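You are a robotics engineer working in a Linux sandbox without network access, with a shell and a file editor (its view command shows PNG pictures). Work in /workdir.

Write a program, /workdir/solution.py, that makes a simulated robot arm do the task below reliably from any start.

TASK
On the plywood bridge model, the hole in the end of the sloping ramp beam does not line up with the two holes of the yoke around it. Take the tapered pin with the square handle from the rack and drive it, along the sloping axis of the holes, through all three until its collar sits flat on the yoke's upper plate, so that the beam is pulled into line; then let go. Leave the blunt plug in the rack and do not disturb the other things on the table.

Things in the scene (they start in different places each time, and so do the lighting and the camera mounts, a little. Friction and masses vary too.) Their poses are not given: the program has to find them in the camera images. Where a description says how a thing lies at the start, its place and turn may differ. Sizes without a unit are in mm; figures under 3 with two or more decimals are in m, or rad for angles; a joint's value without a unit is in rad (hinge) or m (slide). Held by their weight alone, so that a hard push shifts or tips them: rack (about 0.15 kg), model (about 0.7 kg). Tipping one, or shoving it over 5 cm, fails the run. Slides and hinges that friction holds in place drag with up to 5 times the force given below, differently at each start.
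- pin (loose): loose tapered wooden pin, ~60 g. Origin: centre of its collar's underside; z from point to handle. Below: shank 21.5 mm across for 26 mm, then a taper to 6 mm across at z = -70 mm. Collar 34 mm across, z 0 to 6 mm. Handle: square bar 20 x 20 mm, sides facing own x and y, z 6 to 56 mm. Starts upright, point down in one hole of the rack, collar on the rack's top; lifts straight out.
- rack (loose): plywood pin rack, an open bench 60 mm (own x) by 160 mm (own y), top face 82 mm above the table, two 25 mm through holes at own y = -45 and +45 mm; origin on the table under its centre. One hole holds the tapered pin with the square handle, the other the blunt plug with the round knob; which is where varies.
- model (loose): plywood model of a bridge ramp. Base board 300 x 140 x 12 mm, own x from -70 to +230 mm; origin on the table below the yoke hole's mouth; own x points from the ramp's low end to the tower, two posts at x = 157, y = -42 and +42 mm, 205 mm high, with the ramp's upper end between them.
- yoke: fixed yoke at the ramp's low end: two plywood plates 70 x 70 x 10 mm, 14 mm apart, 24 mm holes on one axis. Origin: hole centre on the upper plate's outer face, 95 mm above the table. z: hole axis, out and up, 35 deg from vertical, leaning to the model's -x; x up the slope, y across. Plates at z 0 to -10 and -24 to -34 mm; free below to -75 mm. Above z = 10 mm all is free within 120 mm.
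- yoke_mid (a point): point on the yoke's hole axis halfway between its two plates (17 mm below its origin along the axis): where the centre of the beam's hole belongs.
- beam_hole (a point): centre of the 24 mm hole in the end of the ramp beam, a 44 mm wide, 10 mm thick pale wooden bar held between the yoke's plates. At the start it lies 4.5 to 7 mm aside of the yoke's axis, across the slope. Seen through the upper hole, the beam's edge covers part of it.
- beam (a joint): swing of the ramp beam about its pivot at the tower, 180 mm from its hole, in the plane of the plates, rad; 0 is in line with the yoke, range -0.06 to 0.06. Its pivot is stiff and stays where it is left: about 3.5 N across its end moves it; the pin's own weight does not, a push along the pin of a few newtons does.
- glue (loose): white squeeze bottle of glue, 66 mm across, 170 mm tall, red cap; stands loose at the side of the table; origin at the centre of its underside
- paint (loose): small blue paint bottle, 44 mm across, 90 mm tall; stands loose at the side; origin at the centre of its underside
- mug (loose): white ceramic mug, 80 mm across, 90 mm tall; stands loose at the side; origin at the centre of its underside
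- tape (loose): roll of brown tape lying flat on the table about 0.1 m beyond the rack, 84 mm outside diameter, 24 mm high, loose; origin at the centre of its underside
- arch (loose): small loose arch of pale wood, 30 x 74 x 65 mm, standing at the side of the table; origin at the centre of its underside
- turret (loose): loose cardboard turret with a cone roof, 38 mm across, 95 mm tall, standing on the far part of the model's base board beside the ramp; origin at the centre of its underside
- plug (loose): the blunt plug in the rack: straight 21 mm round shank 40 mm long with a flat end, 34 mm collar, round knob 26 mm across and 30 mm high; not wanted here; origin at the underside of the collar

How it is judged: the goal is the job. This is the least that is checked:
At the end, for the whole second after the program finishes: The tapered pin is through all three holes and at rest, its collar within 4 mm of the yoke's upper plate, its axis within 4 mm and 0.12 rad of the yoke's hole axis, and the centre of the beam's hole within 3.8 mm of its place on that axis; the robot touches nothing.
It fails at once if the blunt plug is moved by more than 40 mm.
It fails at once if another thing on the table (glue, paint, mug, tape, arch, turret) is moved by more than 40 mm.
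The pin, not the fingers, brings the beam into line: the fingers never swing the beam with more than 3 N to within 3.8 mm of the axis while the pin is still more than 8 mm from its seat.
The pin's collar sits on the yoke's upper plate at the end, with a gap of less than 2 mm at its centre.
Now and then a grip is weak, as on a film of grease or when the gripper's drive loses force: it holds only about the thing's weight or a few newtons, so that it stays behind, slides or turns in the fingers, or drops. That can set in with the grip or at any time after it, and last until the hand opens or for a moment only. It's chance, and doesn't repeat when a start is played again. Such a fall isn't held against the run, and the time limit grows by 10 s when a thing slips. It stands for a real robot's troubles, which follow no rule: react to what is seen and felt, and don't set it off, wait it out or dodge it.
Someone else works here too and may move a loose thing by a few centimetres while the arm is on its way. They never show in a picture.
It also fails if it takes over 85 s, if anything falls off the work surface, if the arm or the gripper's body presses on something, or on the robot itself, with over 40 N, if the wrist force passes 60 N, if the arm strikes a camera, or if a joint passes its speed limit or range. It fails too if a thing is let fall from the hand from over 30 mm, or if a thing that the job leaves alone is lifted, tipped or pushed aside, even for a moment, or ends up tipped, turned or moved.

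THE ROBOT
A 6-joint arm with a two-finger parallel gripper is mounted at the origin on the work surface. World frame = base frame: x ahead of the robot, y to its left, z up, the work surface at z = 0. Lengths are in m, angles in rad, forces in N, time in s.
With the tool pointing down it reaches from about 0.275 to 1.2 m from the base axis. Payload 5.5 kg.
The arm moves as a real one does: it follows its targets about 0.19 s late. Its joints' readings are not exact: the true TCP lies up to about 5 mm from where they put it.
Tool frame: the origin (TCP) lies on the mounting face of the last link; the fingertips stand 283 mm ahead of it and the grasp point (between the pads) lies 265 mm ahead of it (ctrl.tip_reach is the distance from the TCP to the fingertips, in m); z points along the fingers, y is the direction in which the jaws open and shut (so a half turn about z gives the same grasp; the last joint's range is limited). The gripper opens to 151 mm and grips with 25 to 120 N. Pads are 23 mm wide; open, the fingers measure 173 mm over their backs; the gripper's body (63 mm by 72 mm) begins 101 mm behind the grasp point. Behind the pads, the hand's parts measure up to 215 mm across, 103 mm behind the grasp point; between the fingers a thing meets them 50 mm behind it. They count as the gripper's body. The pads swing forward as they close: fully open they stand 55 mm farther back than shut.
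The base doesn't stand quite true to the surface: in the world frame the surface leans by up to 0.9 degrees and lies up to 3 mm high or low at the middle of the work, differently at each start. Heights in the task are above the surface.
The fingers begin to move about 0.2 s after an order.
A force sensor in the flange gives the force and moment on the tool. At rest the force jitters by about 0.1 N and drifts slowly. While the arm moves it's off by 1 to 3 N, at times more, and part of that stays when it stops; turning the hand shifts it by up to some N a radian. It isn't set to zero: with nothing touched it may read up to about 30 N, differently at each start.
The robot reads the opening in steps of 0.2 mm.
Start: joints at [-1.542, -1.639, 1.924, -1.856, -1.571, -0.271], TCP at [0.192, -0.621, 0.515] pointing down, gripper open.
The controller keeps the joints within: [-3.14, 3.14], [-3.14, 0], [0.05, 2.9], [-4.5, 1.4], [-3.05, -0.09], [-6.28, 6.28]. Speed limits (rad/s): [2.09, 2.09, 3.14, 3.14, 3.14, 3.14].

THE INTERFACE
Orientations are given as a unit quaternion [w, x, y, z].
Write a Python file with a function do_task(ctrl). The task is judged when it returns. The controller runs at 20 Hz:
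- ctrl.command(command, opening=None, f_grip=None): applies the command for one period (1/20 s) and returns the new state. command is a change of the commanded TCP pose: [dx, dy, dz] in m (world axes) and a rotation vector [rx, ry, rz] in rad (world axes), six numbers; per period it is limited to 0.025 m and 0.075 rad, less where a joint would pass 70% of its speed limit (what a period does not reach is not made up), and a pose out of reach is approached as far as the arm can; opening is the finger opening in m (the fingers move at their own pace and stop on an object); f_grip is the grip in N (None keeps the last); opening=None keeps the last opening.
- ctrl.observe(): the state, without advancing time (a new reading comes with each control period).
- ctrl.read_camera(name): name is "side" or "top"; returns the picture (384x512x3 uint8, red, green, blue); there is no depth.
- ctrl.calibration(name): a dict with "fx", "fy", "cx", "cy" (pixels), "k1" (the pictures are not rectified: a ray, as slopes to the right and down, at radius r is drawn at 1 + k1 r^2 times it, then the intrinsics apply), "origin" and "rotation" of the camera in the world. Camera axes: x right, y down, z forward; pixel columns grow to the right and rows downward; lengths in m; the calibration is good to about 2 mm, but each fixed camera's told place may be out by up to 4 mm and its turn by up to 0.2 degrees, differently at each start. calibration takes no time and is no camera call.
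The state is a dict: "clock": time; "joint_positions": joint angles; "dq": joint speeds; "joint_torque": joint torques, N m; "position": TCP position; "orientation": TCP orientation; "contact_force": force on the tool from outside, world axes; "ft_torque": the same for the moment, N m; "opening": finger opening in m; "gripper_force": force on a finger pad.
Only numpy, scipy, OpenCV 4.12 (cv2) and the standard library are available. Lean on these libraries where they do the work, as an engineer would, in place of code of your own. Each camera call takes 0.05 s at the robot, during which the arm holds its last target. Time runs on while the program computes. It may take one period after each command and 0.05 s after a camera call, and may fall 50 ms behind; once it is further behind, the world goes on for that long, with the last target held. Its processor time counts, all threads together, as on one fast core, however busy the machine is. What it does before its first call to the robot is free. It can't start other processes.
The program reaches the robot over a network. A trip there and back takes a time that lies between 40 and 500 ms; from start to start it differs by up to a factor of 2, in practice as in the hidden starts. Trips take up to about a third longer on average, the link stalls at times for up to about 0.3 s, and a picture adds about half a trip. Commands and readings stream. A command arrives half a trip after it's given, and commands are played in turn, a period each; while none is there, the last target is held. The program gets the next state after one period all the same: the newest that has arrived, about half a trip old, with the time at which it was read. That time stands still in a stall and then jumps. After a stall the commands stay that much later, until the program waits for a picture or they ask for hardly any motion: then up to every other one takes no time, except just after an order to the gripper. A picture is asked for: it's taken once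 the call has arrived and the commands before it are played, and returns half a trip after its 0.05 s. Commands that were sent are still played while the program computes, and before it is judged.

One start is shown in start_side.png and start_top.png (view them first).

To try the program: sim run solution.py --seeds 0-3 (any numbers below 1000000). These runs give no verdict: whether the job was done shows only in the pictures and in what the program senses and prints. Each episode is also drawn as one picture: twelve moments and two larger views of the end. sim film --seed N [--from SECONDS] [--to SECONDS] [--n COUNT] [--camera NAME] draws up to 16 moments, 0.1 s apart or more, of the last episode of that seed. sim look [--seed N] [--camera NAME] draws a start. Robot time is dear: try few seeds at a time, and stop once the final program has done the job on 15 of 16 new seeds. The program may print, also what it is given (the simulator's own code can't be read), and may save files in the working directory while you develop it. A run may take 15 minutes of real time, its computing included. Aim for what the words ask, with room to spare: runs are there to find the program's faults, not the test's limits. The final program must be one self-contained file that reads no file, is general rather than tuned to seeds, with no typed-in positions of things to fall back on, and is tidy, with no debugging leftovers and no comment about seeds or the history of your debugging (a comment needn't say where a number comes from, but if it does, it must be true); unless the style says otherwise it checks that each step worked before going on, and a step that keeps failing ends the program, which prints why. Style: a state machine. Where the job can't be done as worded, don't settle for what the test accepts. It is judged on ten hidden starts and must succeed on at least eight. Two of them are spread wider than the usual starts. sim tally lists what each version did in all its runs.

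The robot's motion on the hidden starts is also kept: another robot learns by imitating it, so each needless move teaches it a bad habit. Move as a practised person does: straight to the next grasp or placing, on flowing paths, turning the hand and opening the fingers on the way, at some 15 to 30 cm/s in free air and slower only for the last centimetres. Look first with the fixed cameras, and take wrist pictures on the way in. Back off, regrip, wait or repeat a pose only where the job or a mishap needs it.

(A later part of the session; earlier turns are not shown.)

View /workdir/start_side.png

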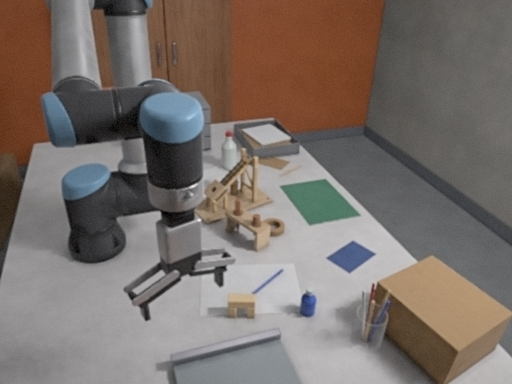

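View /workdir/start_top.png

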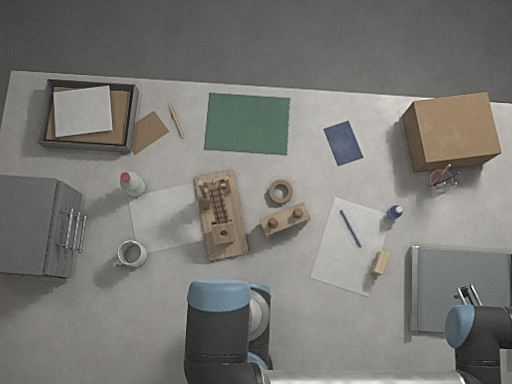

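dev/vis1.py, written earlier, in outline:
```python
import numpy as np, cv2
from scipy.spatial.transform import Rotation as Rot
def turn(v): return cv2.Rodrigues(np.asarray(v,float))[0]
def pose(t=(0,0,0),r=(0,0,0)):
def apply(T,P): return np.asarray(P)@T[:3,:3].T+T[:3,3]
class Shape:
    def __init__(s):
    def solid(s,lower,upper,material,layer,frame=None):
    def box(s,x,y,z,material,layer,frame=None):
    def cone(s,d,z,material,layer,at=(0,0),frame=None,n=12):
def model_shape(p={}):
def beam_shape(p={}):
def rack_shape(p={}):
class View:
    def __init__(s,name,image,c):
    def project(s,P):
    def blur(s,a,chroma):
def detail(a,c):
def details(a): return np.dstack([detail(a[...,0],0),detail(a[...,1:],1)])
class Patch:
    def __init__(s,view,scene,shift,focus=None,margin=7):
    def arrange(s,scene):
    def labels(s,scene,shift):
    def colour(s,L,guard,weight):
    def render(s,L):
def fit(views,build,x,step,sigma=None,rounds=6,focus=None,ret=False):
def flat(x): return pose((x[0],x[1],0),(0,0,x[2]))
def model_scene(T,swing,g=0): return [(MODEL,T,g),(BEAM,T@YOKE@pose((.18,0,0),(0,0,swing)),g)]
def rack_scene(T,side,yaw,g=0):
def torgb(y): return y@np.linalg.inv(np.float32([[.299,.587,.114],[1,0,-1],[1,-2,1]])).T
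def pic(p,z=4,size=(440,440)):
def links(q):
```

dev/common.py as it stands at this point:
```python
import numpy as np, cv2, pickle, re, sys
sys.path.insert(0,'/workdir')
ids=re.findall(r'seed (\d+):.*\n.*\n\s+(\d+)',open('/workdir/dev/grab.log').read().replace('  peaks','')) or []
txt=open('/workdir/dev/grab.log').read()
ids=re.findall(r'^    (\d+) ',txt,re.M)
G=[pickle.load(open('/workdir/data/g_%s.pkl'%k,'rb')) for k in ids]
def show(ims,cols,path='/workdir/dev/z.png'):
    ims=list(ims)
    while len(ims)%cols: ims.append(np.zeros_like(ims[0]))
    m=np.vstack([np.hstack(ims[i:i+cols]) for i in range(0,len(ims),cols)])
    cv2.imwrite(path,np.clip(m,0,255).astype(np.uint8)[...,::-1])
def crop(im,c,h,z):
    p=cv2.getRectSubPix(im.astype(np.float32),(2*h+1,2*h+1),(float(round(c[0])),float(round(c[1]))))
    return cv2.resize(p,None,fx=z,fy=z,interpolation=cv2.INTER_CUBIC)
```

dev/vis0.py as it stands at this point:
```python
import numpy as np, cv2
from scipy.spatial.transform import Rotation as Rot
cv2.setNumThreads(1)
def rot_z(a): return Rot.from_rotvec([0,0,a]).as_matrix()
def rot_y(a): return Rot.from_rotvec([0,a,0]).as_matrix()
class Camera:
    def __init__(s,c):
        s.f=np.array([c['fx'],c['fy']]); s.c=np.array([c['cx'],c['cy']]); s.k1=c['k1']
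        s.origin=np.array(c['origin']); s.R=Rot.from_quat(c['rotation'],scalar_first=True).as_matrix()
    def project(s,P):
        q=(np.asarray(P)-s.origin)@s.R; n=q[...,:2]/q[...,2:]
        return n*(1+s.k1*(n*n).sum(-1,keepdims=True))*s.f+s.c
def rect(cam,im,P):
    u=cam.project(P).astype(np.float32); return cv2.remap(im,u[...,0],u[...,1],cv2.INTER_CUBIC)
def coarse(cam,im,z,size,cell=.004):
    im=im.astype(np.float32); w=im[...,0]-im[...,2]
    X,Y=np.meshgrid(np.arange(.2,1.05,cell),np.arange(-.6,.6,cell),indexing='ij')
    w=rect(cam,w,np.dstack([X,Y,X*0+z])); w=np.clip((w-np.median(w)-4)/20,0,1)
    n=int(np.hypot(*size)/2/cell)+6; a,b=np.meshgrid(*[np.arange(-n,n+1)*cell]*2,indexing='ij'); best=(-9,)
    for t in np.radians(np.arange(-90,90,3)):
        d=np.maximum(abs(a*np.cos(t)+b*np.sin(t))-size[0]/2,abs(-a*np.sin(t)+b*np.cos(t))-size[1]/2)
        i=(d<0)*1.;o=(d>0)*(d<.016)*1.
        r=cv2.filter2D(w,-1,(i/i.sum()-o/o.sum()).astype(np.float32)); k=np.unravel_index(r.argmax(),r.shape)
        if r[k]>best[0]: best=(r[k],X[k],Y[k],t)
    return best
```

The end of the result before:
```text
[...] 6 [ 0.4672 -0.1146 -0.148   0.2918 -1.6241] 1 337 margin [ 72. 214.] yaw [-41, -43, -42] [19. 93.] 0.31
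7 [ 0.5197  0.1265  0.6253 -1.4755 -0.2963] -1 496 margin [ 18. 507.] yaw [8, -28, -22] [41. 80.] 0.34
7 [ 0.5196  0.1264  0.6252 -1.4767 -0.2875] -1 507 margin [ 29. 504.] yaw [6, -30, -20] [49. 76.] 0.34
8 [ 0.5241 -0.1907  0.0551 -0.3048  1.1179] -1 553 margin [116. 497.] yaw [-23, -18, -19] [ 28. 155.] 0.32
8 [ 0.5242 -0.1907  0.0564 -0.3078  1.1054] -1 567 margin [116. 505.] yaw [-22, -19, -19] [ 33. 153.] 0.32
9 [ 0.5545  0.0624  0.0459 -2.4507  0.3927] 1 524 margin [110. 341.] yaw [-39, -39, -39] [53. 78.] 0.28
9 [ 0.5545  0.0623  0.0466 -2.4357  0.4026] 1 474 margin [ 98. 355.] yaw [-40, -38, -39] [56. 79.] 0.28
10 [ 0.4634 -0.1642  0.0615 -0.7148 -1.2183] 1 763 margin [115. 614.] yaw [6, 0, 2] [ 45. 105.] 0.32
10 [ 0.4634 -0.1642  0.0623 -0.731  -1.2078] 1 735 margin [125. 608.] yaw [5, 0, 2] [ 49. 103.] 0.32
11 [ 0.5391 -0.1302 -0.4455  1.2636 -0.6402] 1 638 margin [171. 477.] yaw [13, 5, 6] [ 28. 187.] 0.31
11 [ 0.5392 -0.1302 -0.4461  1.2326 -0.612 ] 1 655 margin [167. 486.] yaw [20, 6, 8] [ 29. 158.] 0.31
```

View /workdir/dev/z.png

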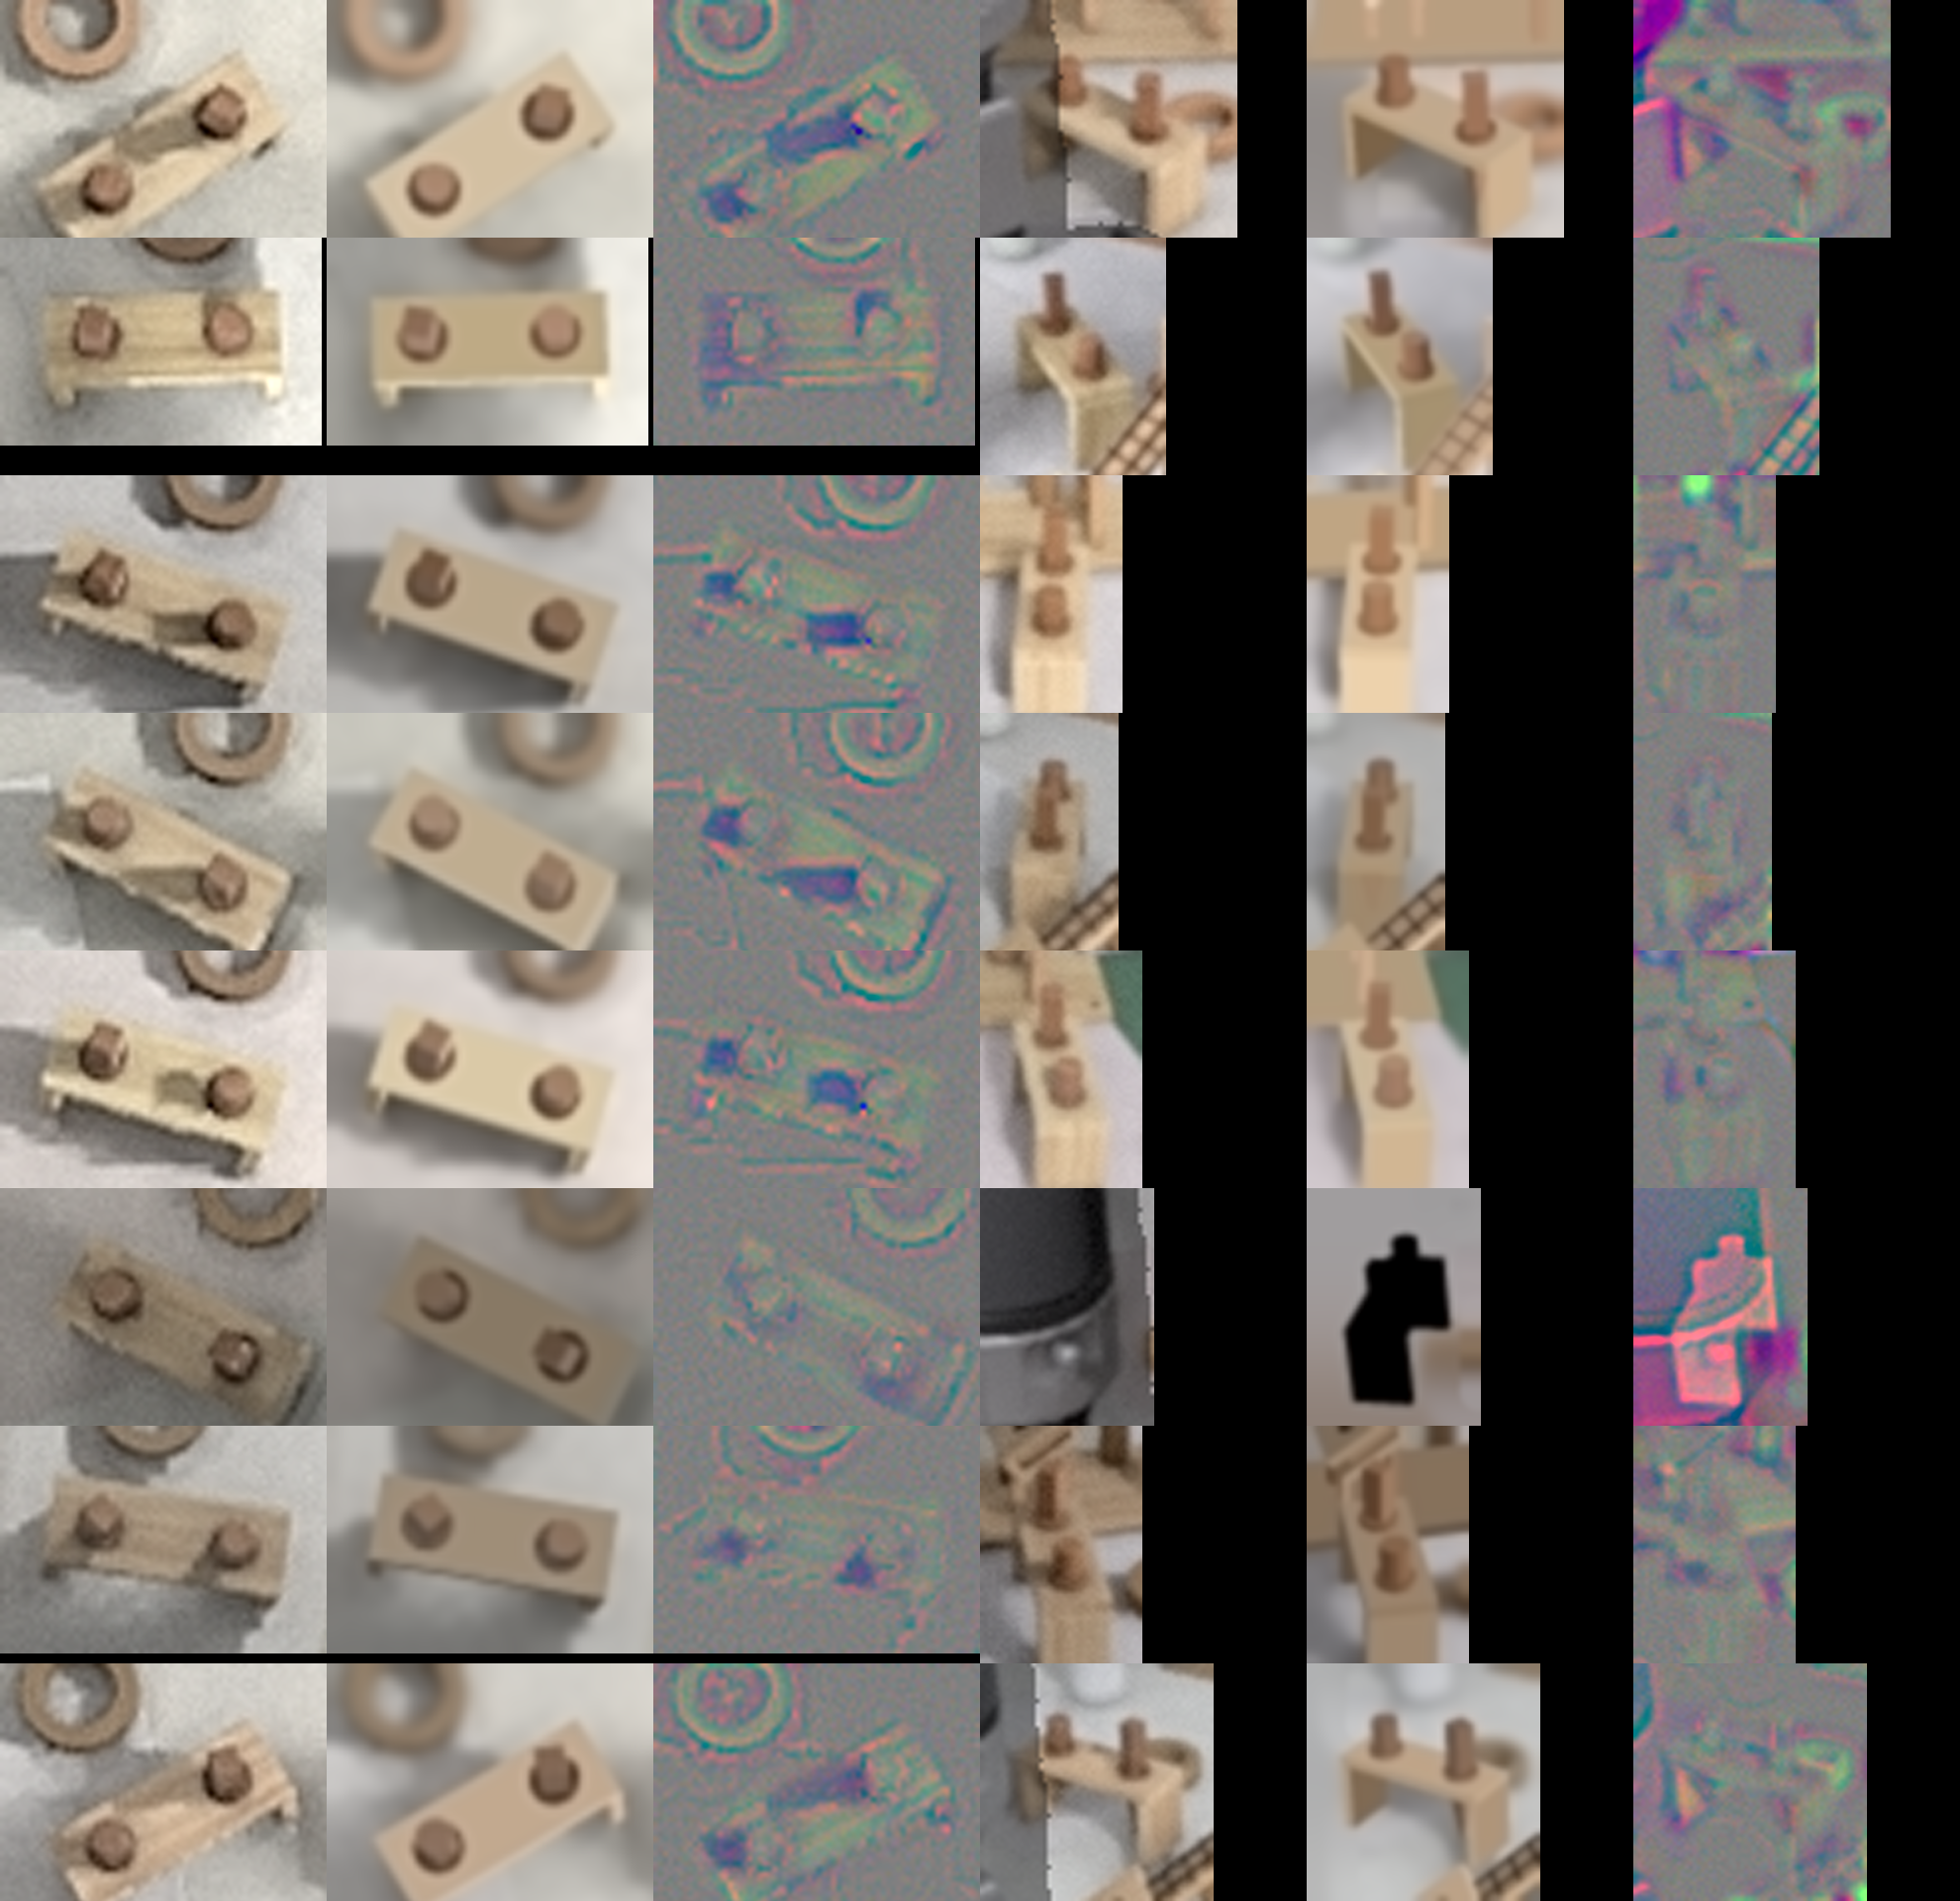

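```bash
cd /workdir/dev; cat > ex1.py <<'E'
import sys; sys.path.insert(0,'/workdir/dev')
import numpy as np, cv2, pickle, vis0
from vis1 import *
class Rec:
    def __init__(s,c): s.c=c; s.log=[]; s.pics=[]; st=c.observe(); s.T=pose(st['position'],Rot.from_quat(st['orientation'],scalar_first=True).as_rotvec())@pose((0,0,.265)); s.tag=''
    def step(s,T,**k):
        A=s.T@pose((0,0,-.265)); B=T@pose((0,0,-.265))
        st=s.c.command(np.r_[B[:3,3]-A[:3,3],Rot.from_matrix(B[:3,:3]@A[:3,:3].T).as_rotvec()],**k); s.T=T; s.log.append((s.tag,T,st)); return st
    def move(s,T,dur,stop=None,lin=False,**k):
        A=s.T; w=Rot.from_matrix(T[:3,:3]@A[:3,:3].T).as_rotvec(); n=int(dur*20)
        for u in np.arange(1,n+1)/n:
            u=u if lin else u*u*(3-2*u); X=np.eye(4); X[:3,:3]=turn(w*u)@A[:3,:3]; X[:3,3]=A[:3,3]+u*(T[:3,3]-A[:3,3]); st=s.step(X,**k)
            if stop and stop(st): return True
    def wait(s,t,**k): s.move(s.T,t,**k)
    def look(s,tag):
        V=[]
        for n in('top','side'):
            im=s.c.read_camera(n); st=s.c.observe(); s.pics.append((tag,n,im,s.c.calibration(n),st,s.T)); v=View(n,im,s.c.calibration(n)); mask_arm(v,st); V.append(v)
        return V
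def do_task(ctrl):
    r=Rec(ctrl)
    try: run(r,ctrl)
    finally: pickle.dump((r.log,r.pics),open('/workdir/data/e_%d.pkl'%(abs(ctrl.calibration('top')['origin'][0])*1e7),'wb'))
def run(r,ctrl):
    V=r.look('start'); cam=vis0.Camera(ctrl.calibration('top'))
    m=vis0.coarse(cam,V[0].rgb,.012,(.3,.14)); k=vis0.coarse(cam,V[0].rgb,.075,(.066,.16))
    m=fit(V,lambda x,v:(model_scene(flat(x),x[3]),x[4:]*(v.name=='side')),[m[1]-.08*np.cos(m[3]),m[2]-.08*np.sin(m[3]),m[3],.03,0,0],[.001,.001,.008,.012,.3,.3])[0]
    sc=lambda x,v,side,yaw:(rack_scene(flat(x),side,yaw),x[3:]*(v.name=='side'))
    res=[fit(V,lambda x,v:sc(x,v,s,.4),np.r_[k[1:],m[4:]],[.001,.001,.015,.3,.3])[:2]+(s,) for s in(-1,1)]
    x,_,side=min(res,key=lambda a:a[1]); a=np.radians(np.arange(0,90,15)); P=flat(x)@pose((0,side*.045,.082))
    c=np.array([fit(V,lambda x,v:sc(x,v,side,y),x,np.ones(5),rounds=0,focus=apply(P,PIN_HEAD.points))[1] for y in a]); yaw=np.angle(-(c*np.exp(4j*a)).sum())/4+x[2]
    print(m,x,side,yaw)
    yaw=m[2]+(yaw-m[2]+np.pi/4)%(np.pi/2)-np.pi/4
    down=lambda p,yaw:pose(p,(0,0,yaw))@pose(r=(np.pi,0,0))
    p=P[:3,3]; r.tag='go'
    r.move(down(p+[0,-.12,.16],yaw),3,opening=.05); r.wait(.3); r.look('beside')
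    r.move(down(p+[0,0,.1],yaw),1); r.wait(.3); r.look('hover'); r.tag='down'
    r.move(down(p+[0,0,.032],yaw),1); r.wait(.4); r.tag='close'; r.wait(1.5,opening=0,f_grip=60); r.look('grasp'); r.tag='lift'
    r.move(down(p+[0,0,.032+.14],yaw),1.2); r.tag='carry'
    Y=flat(m)@YOKE; H=lambda d:Y@pose((0,-.001,d+.102))@pose(r=(np.pi,0,0))
    r.move(H(.06),2); r.move(H(.02),.6); r.wait(.4); r.look('pre'); r.tag='rest'; r.wait(.3)
    f0=np.mean([l[2]['contact_force'] for l in r.log[-4:]],0); r.tag='ins'
    r.move(H(-.08),12,lin=True,stop=lambda st:np.linalg.norm(st['contact_force']-f0)>25); r.tag='hold'; r.wait(1); r.look('in'); r.tag='open'
    r.wait(1.2,opening=.05); r.tag='back'; r.move(r.T@pose((0,0,-.08)),1); r.wait(.3); r.look('end')
    r.log.append(('Y',Y,None))
E
cd ..; sim run dev/ex1.py --seeds 2-3; ls data/e_*
```

```text
seed 2: ran (34.36 s, 0.81 s of it while the program computed)
  peaks (forces smoothed over 0.04 s; joint_speed as a share of its limit): {'wrist_N': 50.43, 'joint_speed': 0.27}
  printed:
    [ 0.48997612  0.12881745 -0.24453724  0.02931056 -1.05755994 -0.31336032] [ 0.5261853  -0.10755141 -0.4045884  -1.40384741 -0.56882244] 1 -0.45082931500594353
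seed 3: stopped at 32.17 s: the force at the wrist passed 60 N (32.17 s, 0.59 s of it while the program computed)
  peaks (forces smoothed over 0.04 s; joint_speed as a share of its limit): {'wrist_N': 60.07, 'joint_speed': 0.7}
  printed:
    [ 0.43389802 -0.16739173  0.05389441  0.02000092 -0.33020862  1.15453607] [ 0.55917985  0.07072283 -0.4296993  -0.19613952  1.70328881] -1 -0.46485853635367225
seed 2 drawn, picture: /workdir/pics/film_16_2.png
seed 3 drawn, picture: /workdir/pics/film_16_3.png
2 run
data/e_1787562.pkl
```

```bash
cd /workdir/dev; cat > v.py <<'E'
from common import *; from vis1 import *
np.set_printoptions(suppress=True,linewidth=170,precision=2)
log,pics=pickle.load(open('../data/e_1787562.pkl','rb')); Y=log.pop()[1]
ims={'top':[],'side':[]}
for tag,n,im,cal,st,T in pics[2:]:
    v=View(n,im,cal); ims[n].append(crop(im,v.project(T[:3,3]+[0,0,.02]),55,3)*1.15)
show(ims['top']+ims['side'],6)
f0=log[0][2]['contact_force']; last=None
for i,(tag,T,st) in enumerate(log):
    if tag!=last and tag in('close','ins'): f0=st['contact_force']
    last=tag
    A=pose(st['position'],Rot.from_quat(st['orientation'],scalar_first=True).as_rotvec())@pose((0,0,.265))
    if tag in('close','lift') and i%2==0: print(tag,round(st['clock'],2),T[:3,3]*1e3,(A[:3,3]-T[:3,3])*1e3,st['contact_force']-f0,round(st['opening']*1e3,1),round(st['gripper_force'],1))
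    if tag in('ins','hold','open') and i%(4 if (np.linalg.inv(Y)@T)[2,3]>.04 else 2)==0: print(tag,round(st['clock'],2),(np.linalg.inv(Y)@T)[2,3].round(4)*1e3,(np.linalg.inv(Y)@A)[:3,3]*1e3,(st['contact_force']-f0)@Y[:3,:3],round(st['opening']*1e3,1))
E
python3 v.py
```

View /workdir/dev/z.png

View /workdir/pics/film_16_3.png

```text
close 9.17 [543.9  -66.18 114.  ] [-0.15  0.03  0.86] [0. 0. 0.] 50.0 0.0
close 9.28 [543.9  -66.18 114.  ] [-0.04 -0.    0.28] [ 0.45  0.07 -0.03] 50.0 0.0
close 9.37 [543.9  -66.18 114.  ] [-0.01 -0.01  0.13] [-0.1   0.43 -0.07] 50.0 0.0
close 9.47 [543.9  -66.18 114.  ] [ 0.   -0.02  0.07] [-0.07  0.31  0.2 ] 50.0 0.0
close 9.57 [543.9  -66.18 114.  ] [-0.   -0.06  0.04] [0.13 0.45 0.43] 50.0 0.0
close 9.68 [543.9  -66.18 114.  ] [ 0.02 -0.02  0.05] [-0.2   0.56  0.26] 35.6 0.0
close 9.78 [543.9  -66.18 114.  ] [-0.01 -0.06  0.06] [-3.17 -6.23  3.38] 19.7 4.5
close 9.86 [543.9  -66.18 114.  ] [ 0.33 -0.22  0.4 ] [-0.3  -0.29  4.62] 18.1 59.4
close 9.97 [543.9  -66.18 114.  ] [ 0.31 -0.23  0.4 ] [-0.08 -0.51  4.51] 18.1 59.4
close 10.06 [543.9  -66.18 114.  ] [ 0.33 -0.23  0.42] [-0.32 -0.34  4.69] 18.1 59.4
close 10.18 [543.9  -66.18 114.  ] [ 0.34 -0.23  0.42] [-0.37  0.16  4.63] 18.1 59.4
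close 10.27 [543.9  -66.18 114.  ] [ 0.35 -0.23  0.44] [-0.33 -0.29  4.43] 18.1 59.4
close 10.37 [543.9  -66.18 114.  ] [ 0.34 -0.23  0.42] [-0.5  -0.11  4.76] 18.1 59.4
close 10.47 [543.9  -66.18 114.  ] [ 0.33 -0.23  0.41] [-0.33 -0.31  4.23] 18.1 59.4
close 10.57 [543.9  -66.18 114.  ] [ 0.35 -0.19  0.42] [-0.29 -0.2   4.46] 18.1 59.4
lift 11.47 [543.9  -66.18 114.71] [ 0.31 -0.23 -0.33] [-0.68 -0.63  4.73] 18.1 59.4
lift 11.58 [543.9  -66.18 120.02] [ 0.34 -0.25 -5.6 ] [-0.04 -0.42  4.29] 18.1 59.4
lift 11.68 [543.9  -66.18 129.7 ] [  0.35  -0.23 -15.26] [-0.43 -0.5   4.48] 18.1 59.4
lift 11.78 [543.9  -66.18 142.78] [  0.28  -0.2  -28.3 ] [ 0.74 -0.37  1.57] 18.1 59.4
lift 11.87 [543.9  -66.18 158.3 ] [ -0.14   0.01 -42.96] [ 0.23  0.03 -1.5 ] 18.1 59.6
lift 11.98 [543.9  -66.18 175.27] [ -0.25   0.1  -54.3 ] [-0.28  0.45 -1.24] 18.1 59.6
lift 12.07 [543.9  -66.18 192.73] [ -0.2    0.03 -63.74] [ 0.27  0.43 -1.99] 18.1 59.6
lift 12.18 [543.9  -66.18 209.7 ] [ -0.14   0.06 -69.16] [ 0.46  0.79 -2.18] 18.1 59.6
lift 12.26 [543.9  -66.18 225.22] [ -0.02  -0.02 -72.81] [ 0.57 -0.34 -1.49] 18.1 59.6
lift 12.38 [543.9  -66.18 238.3 ] [  0.11  -0.07 -65.72] [-0.27  0.54 -0.88] 18.1 59.6
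lift 12.48 [543.9  -66.18 247.98] [  0.18  -0.1  -58.34] [ 0.51 -0.79 -1.12] 18.1 59.6
lift 12.57 [543.9  -66.18 253.29] [  0.23  -0.13 -48.27] [ 0.68  0.45 -1.37] 18.1 59.6
ins 16.79 121.6 [ -0.11  -1.03 121.97] [0. 0. 0.] 18.1
ins 17.0 119.9 [ -0.11  -1.02 121.98] [-0.07 -0.23  0.1 ] 18.1
ins 17.2 118.2 [ -0.15  -1.04 121.82] [-0.1   0.01  0.16] 18.1
ins 17.39 116.6 [ -0.14  -1.02 120.67] [-0.16  0.    0.17] 18.1
ins 17.6 114.9 [ -0.11  -1.01 118.99] [ 0.29 -0.19 -0.04] 18.1
ins 17.8 113.3 [ -0.11  -1.04 117.32] [ 0.04 -0.36  0.11] 18.1
ins 18.0 111.60000000000001 [ -0.07  -1.03 115.67] [ 0.04 -0.17 -0.01] 18.1
ins 18.18 109.89999999999999 [ -0.14  -1.04 114.19] [ 0.36 -0.32 -0.04] 18.1
ins 18.4 108.3 [ -0.14  -1.03 112.31] [-0.03  0.18  0.06] 18.1
ins 18.6 106.6 [ -0.14  -1.02 110.64] [-0.34  0.15 -0.29] 18.1
ins 18.79 104.89999999999999 [ -0.1   -1.03 109.06] [0.07 0.21 0.29] 18.1
ins 18.97 103.2 [ -0.1   -1.04 107.61] [-0.15  0.51 -0.11] 18.1
ins 19.19 101.6 [ -0.11  -1.03 105.73] [-0.16  0.03  0.04] 18.1
ins 19.39 99.9 [ -0.13  -1.02 104.25] [ 0.07  0.18 -0.03] 18.1
ins 19.58 98.3 [ -0.13  -1.01 102.84] [-0.42  0.05  0.17] 18.1
ins 19.79 96.60000000000001 [ -0.09  -1.04 101.16] [-0.04  0.11  0.2 ] 18.1
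ins 19.99 94.89999999999999 [-0.11 -1.03 99.46] [-0.17 -0.05 -0.25] 18.1
ins 20.19 93.3 [-0.15 -1.03 97.79] [-0.21 -0.01 -0.2 ] 18.1
ins 20.38 91.6 [-0.13 -1.03 96.21] [-0.44 -0.33 -0.  ] 18.1
ins 20.59 89.89999999999999 [-0.1  -1.02 94.48] [-0.03 -0.36 -0.02] 18.1
ins 20.79 88.3 [-0.11 -1.01 92.82] [-0.28  0.29 -0.07] 18.1
ins 20.99 86.6 [-0.11 -1.   91.16] [-0.37 -0.2  -0.13] 18.1
ins 21.19 84.9 [-0.14 -1.04 89.47] [-0.3  -0.    0.06] 18.1
ins 21.4 83.2 [-0.14 -1.02 87.75] [-0.16 -0.12 -0.28] 18.1
ins 21.6 81.60000000000001 [-0.15 -1.03 86.06] [-0.17 -0.31  0.38] 18.1
ins 21.8 79.9 [-0.13 -1.04 84.4 ] [-0.05 -0.35 -0.08] 18.1
ins 21.99 78.3 [-0.08 -1.03 82.83] [ 0.3  -0.5  -0.14] 18.1
ins 22.19 76.6 [-0.1  -1.02 81.16] [-0.18 -0.1   0.18] 18.1
ins 22.4 74.89999999999999 [-0.12 -1.01 79.42] [ 0.1  -0.45  0.13] 18.1
ins 22.6 73.3 [-0.12 -1.01 77.75] [-0.22 -0.74 -0.16] 18.1
ins 22.78 71.6 [-0.14 -1.03 76.2 ] [-0.31 -0.55  0.67] 18.1
ins 23.0 69.9 [-0.11 -1.03 74.42] [-0.11 -0.64  0.68] 18.1
ins 23.2 68.2 [-0.09 -1.07 72.75] [ 0.31 -0.9   0.86] 18.1
ins 23.4 66.60000000000001 [-0.01 -1.16 71.11] [ 0.21 -1.54  1.14] 18.1
ins 23.6 64.9 [-0.01 -1.16 69.45] [ 0.26 -2.12  1.37] 18.1
ins 23.8 63.2 [ 0.04 -1.16 67.79] [ 0.86 -2.06  1.29] 18.1
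ins 23.99 61.6 [ 0.07 -1.16 66.2 ] [ 0.35 -1.95  1.08] 18.1
ins 24.2 59.9 [ 0.19 -1.18 64.51] [ 1.42 -2.65  3.1 ] 18.1
ins 24.39 58.3 [ 0.37 -1.13 62.99] [ 1.46 -1.9   3.18] 18.1
ins 24.6 56.599999999999994 [ 0.41 -1.03 61.28] [ 1.8  -1.21  3.18] 18.1
ins 24.79 54.9 [ 0.44 -1.04 59.7 ] [ 1.78 -1.15  3.15] 18.1
ins 24.99 53.3 [ 0.49 -1.02 58.07] [ 1.71 -0.45  3.21] 18.1
ins 25.19 51.6 [ 0.51 -0.99 56.4 ] [ 1.67 -0.64  2.81] 18.1
ins 25.39 49.9 [ 0.46 -1.   54.71] [ 1.66 -0.57  3.06] 18.1
ins 25.6 48.300000000000004 [ 0.51 -0.97 52.99] [ 2.04 -1.22  3.46] 18.1
ins 25.79 46.6 [ 0.5 -1.  51.4] [ 1.7  -1.02  3.36] 18.1
ins 26.0 44.900000000000006 [ 0.48 -1.   49.64] [ 2.41 -0.69  2.2 ] 18.1
ins 26.19 43.3 [ 0.5  -1.01 48.04] [ 2.36 -1.1   2.2 ] 18.1
ins 26.4 41.6 [ 0.53 -1.02 46.32] [ 1.77 -0.96  2.29] 18.1
ins 26.6 39.9 [ 0.46 -1.01 44.63] [ 1.97 -1.28  2.16] 18.1
ins 26.69 39.1 [ 0.5  -1.03 43.86] [ 2.28 -1.23  2.36] 18.1
ins 26.78 38.3 [ 0.55 -1.   43.12] [ 2.36 -1.51  2.43] 18.1
ins 26.89 37.400000000000006 [ 0.52 -1.01 42.22] [ 2.44 -1.25  2.55] 18.1
ins 27.0 36.6 [ 0.5  -1.03 41.29] [ 1.75 -1.15  2.25] 18.1
ins 27.09 35.8 [ 0.54 -1.03 40.56] [ 2.11 -1.36  2.27] 18.1
ins 27.2 34.9 [ 0.53 -1.04 39.64] [ 1.92 -1.27  2.1 ] 18.1
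ins 27.29 34.1 [ 0.53 -1.01 38.88] [ 2.14 -1.    2.59] 18.1
ins 27.38 33.2 [ 0.55 -1.01 38.12] [ 1.71 -0.76  2.22] 18.1
ins 27.5 32.4 [ 0.54 -1.   37.16] [ 2.04 -1.15  3.25] 18.1
ins 27.57 31.6 [ 0.93 -0.93 36.69] [ 2.39 -1.52 12.46] 18.1
ins 27.7 30.8 [ 1.7  -0.76 35.95] [ 4.39 -1.05 18.46] 18.1
ins 27.78 29.9 [ 2.21 -0.68 35.46] [ 5.89 -1.03 22.3 ] 18.1
hold 27.89 29.5 [ 2.92 -0.57 34.82] [ 7.74 -1.24 27.46] 18.1
hold 27.99 29.5 [ 3.58 -0.49 34.24] [ 9.05 -0.85 31.86] 18.1
hold 28.09 29.5 [ 4.22 -0.4  33.65] [10.47 -1.07 36.38] 18.1
hold 28.2 29.5 [ 4.93 -0.3  33.01] [12.7  -1.65 41.81] 18.1
hold 28.3 29.5 [ 5.55 -0.22 32.41] [14.11 -1.77 46.07] 18.1
hold 28.36 29.5 [ 5.85 -0.19 32.17] [14.55 -1.81 47.32] 18.1
hold 28.49 29.5 [ 6.13 -0.15 31.96] [14.74 -1.93 48.45] 18.1
hold 28.59 29.5 [ 6.22 -0.15 31.91] [15.04 -2.55 48.48] 18.1
hold 28.7 29.5 [ 6.24 -0.15 31.9 ] [15.2  -2.79 48.85] 18.1
hold 28.79 29.5 [ 6.23 -0.17 31.89] [15.36 -2.33 48.73] 18.1
open 29.69 29.5 [ 6.26 -0.15 31.9 ] [15.12 -2.46 48.65] 18.1
open 29.77 29.5 [ 6.22 -0.15 31.9 ] [14.96 -2.31 48.61] 18.1
open 29.88 29.5 [ 6.21 -0.13 31.91] [15.28 -2.72 48.73] 18.1
open 29.98 29.5 [ 6.24 -0.16 31.89] [15.23 -2.41 48.32] 18.1
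open 30.09 29.5 [ 5.7  -0.19 31.69] [3.5 0.5 1.2] 20.6
open 30.19 29.5 [ 0.42 -0.93 29.73] [-0.52 -0.27  0.43] 36.3
open 30.27 29.5 [ 0.06 -1.01 29.57] [ 0.43 -0.27  0.87] 49.1
open 30.39 29.5 [ 0.02 -1.01 29.54] [0.69 0.36 0.66] 50.0
open 30.48 29.5 [-0.02 -1.01 29.53] [ 0.52 -0.15  0.78] 50.0
open 30.59 29.5 [ 0.02 -1.   29.53] [0.46 0.02 0.9 ] 50.0
open 30.68 29.5 [ 0.01 -1.02 29.53] [ 0.52 -0.02  1.07] 50.0
open 30.78 29.5 [ 0.04 -1.   29.55] [ 0.23 -0.07  0.74] 50.0
```

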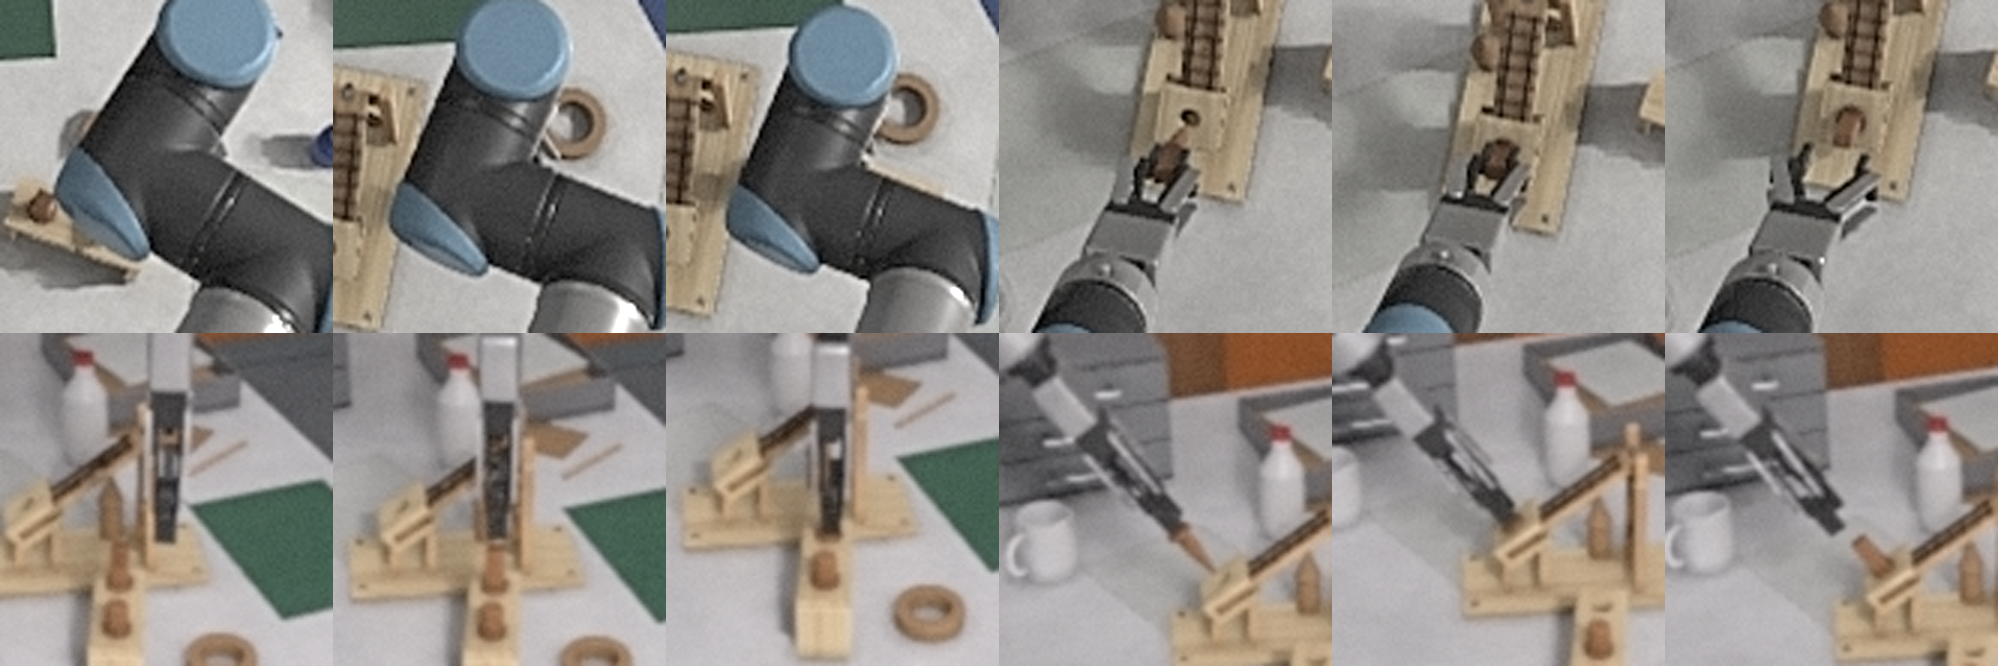

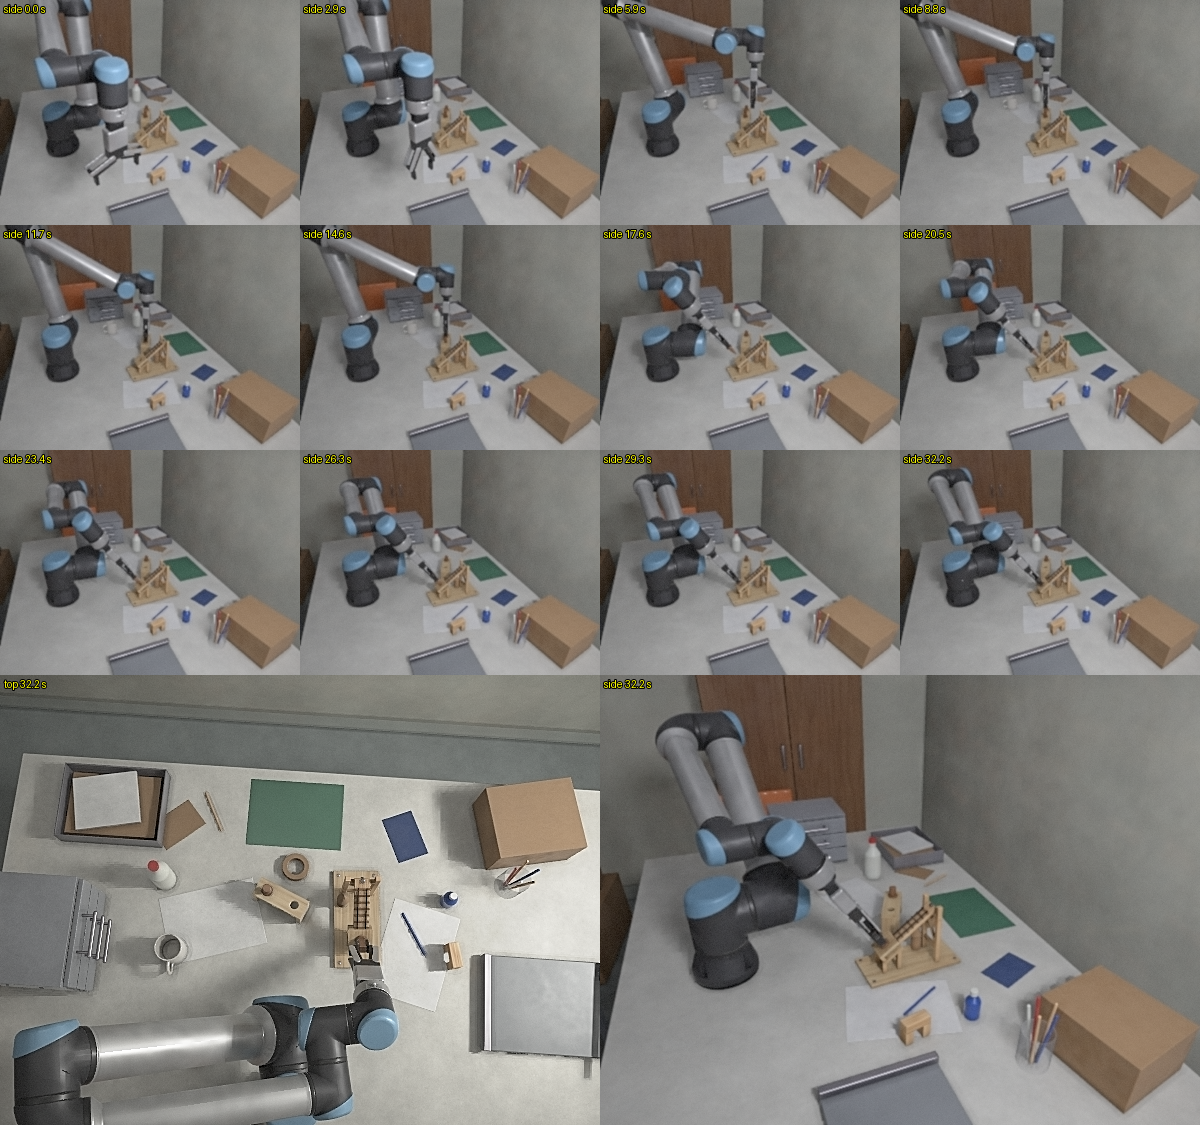

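```bash
cd /workdir/dev; cat > v.py <<'E'
from common import *; from vis1 import *; import vis0
log,pics=pickle.load(open('../data/e_1787562.pkl','rb'))
ims=[]
for tag,n,im,cal,st,T in pics:
    if (tag,n) in(('start','side'),('end','top'),('pre','top'),('end','side'),('pre','side'),('beside','side')):
        v=View(n,im,cal); A=pose(st['position'],Rot.from_quat(st['orientation'],scalar_first=True).as_rotvec())
        a,b=np.meshgrid(np.arange(-.1,.1,.0005),np.arange(.08,.4,.0005))
        P=np.dstack([0*a,a,b]) if n=='top' or tag=='start' else np.dstack([a,0*a,b])
        o=vis0.rect(v,im.astype(np.float32),apply(A,P))*1.3
        o[::20,::20]=(255,0,0); o[0::100,::4]=(0,255,0);o[::4,200]=(0,255,0); ims.append(o); print(tag,n,(v.origin-A[:3,3])@A[:3,:3])
show(ims,3)
E
python3 v.py
```

View /workdir/dev/z.png

```text
start side [ 0.54718237  0.26921863 -0.38721646]
beside side [ 0.04908859  1.12844976 -0.39545289]
pre top [ 0.74461383  0.20034889 -1.14850558]
pre side [ 0.41838761  1.40618195 -0.30586698]
end top [ 0.74493974  0.20007691 -1.16077473]
end side [ 0.41841966  1.4061796  -0.31821219]
```

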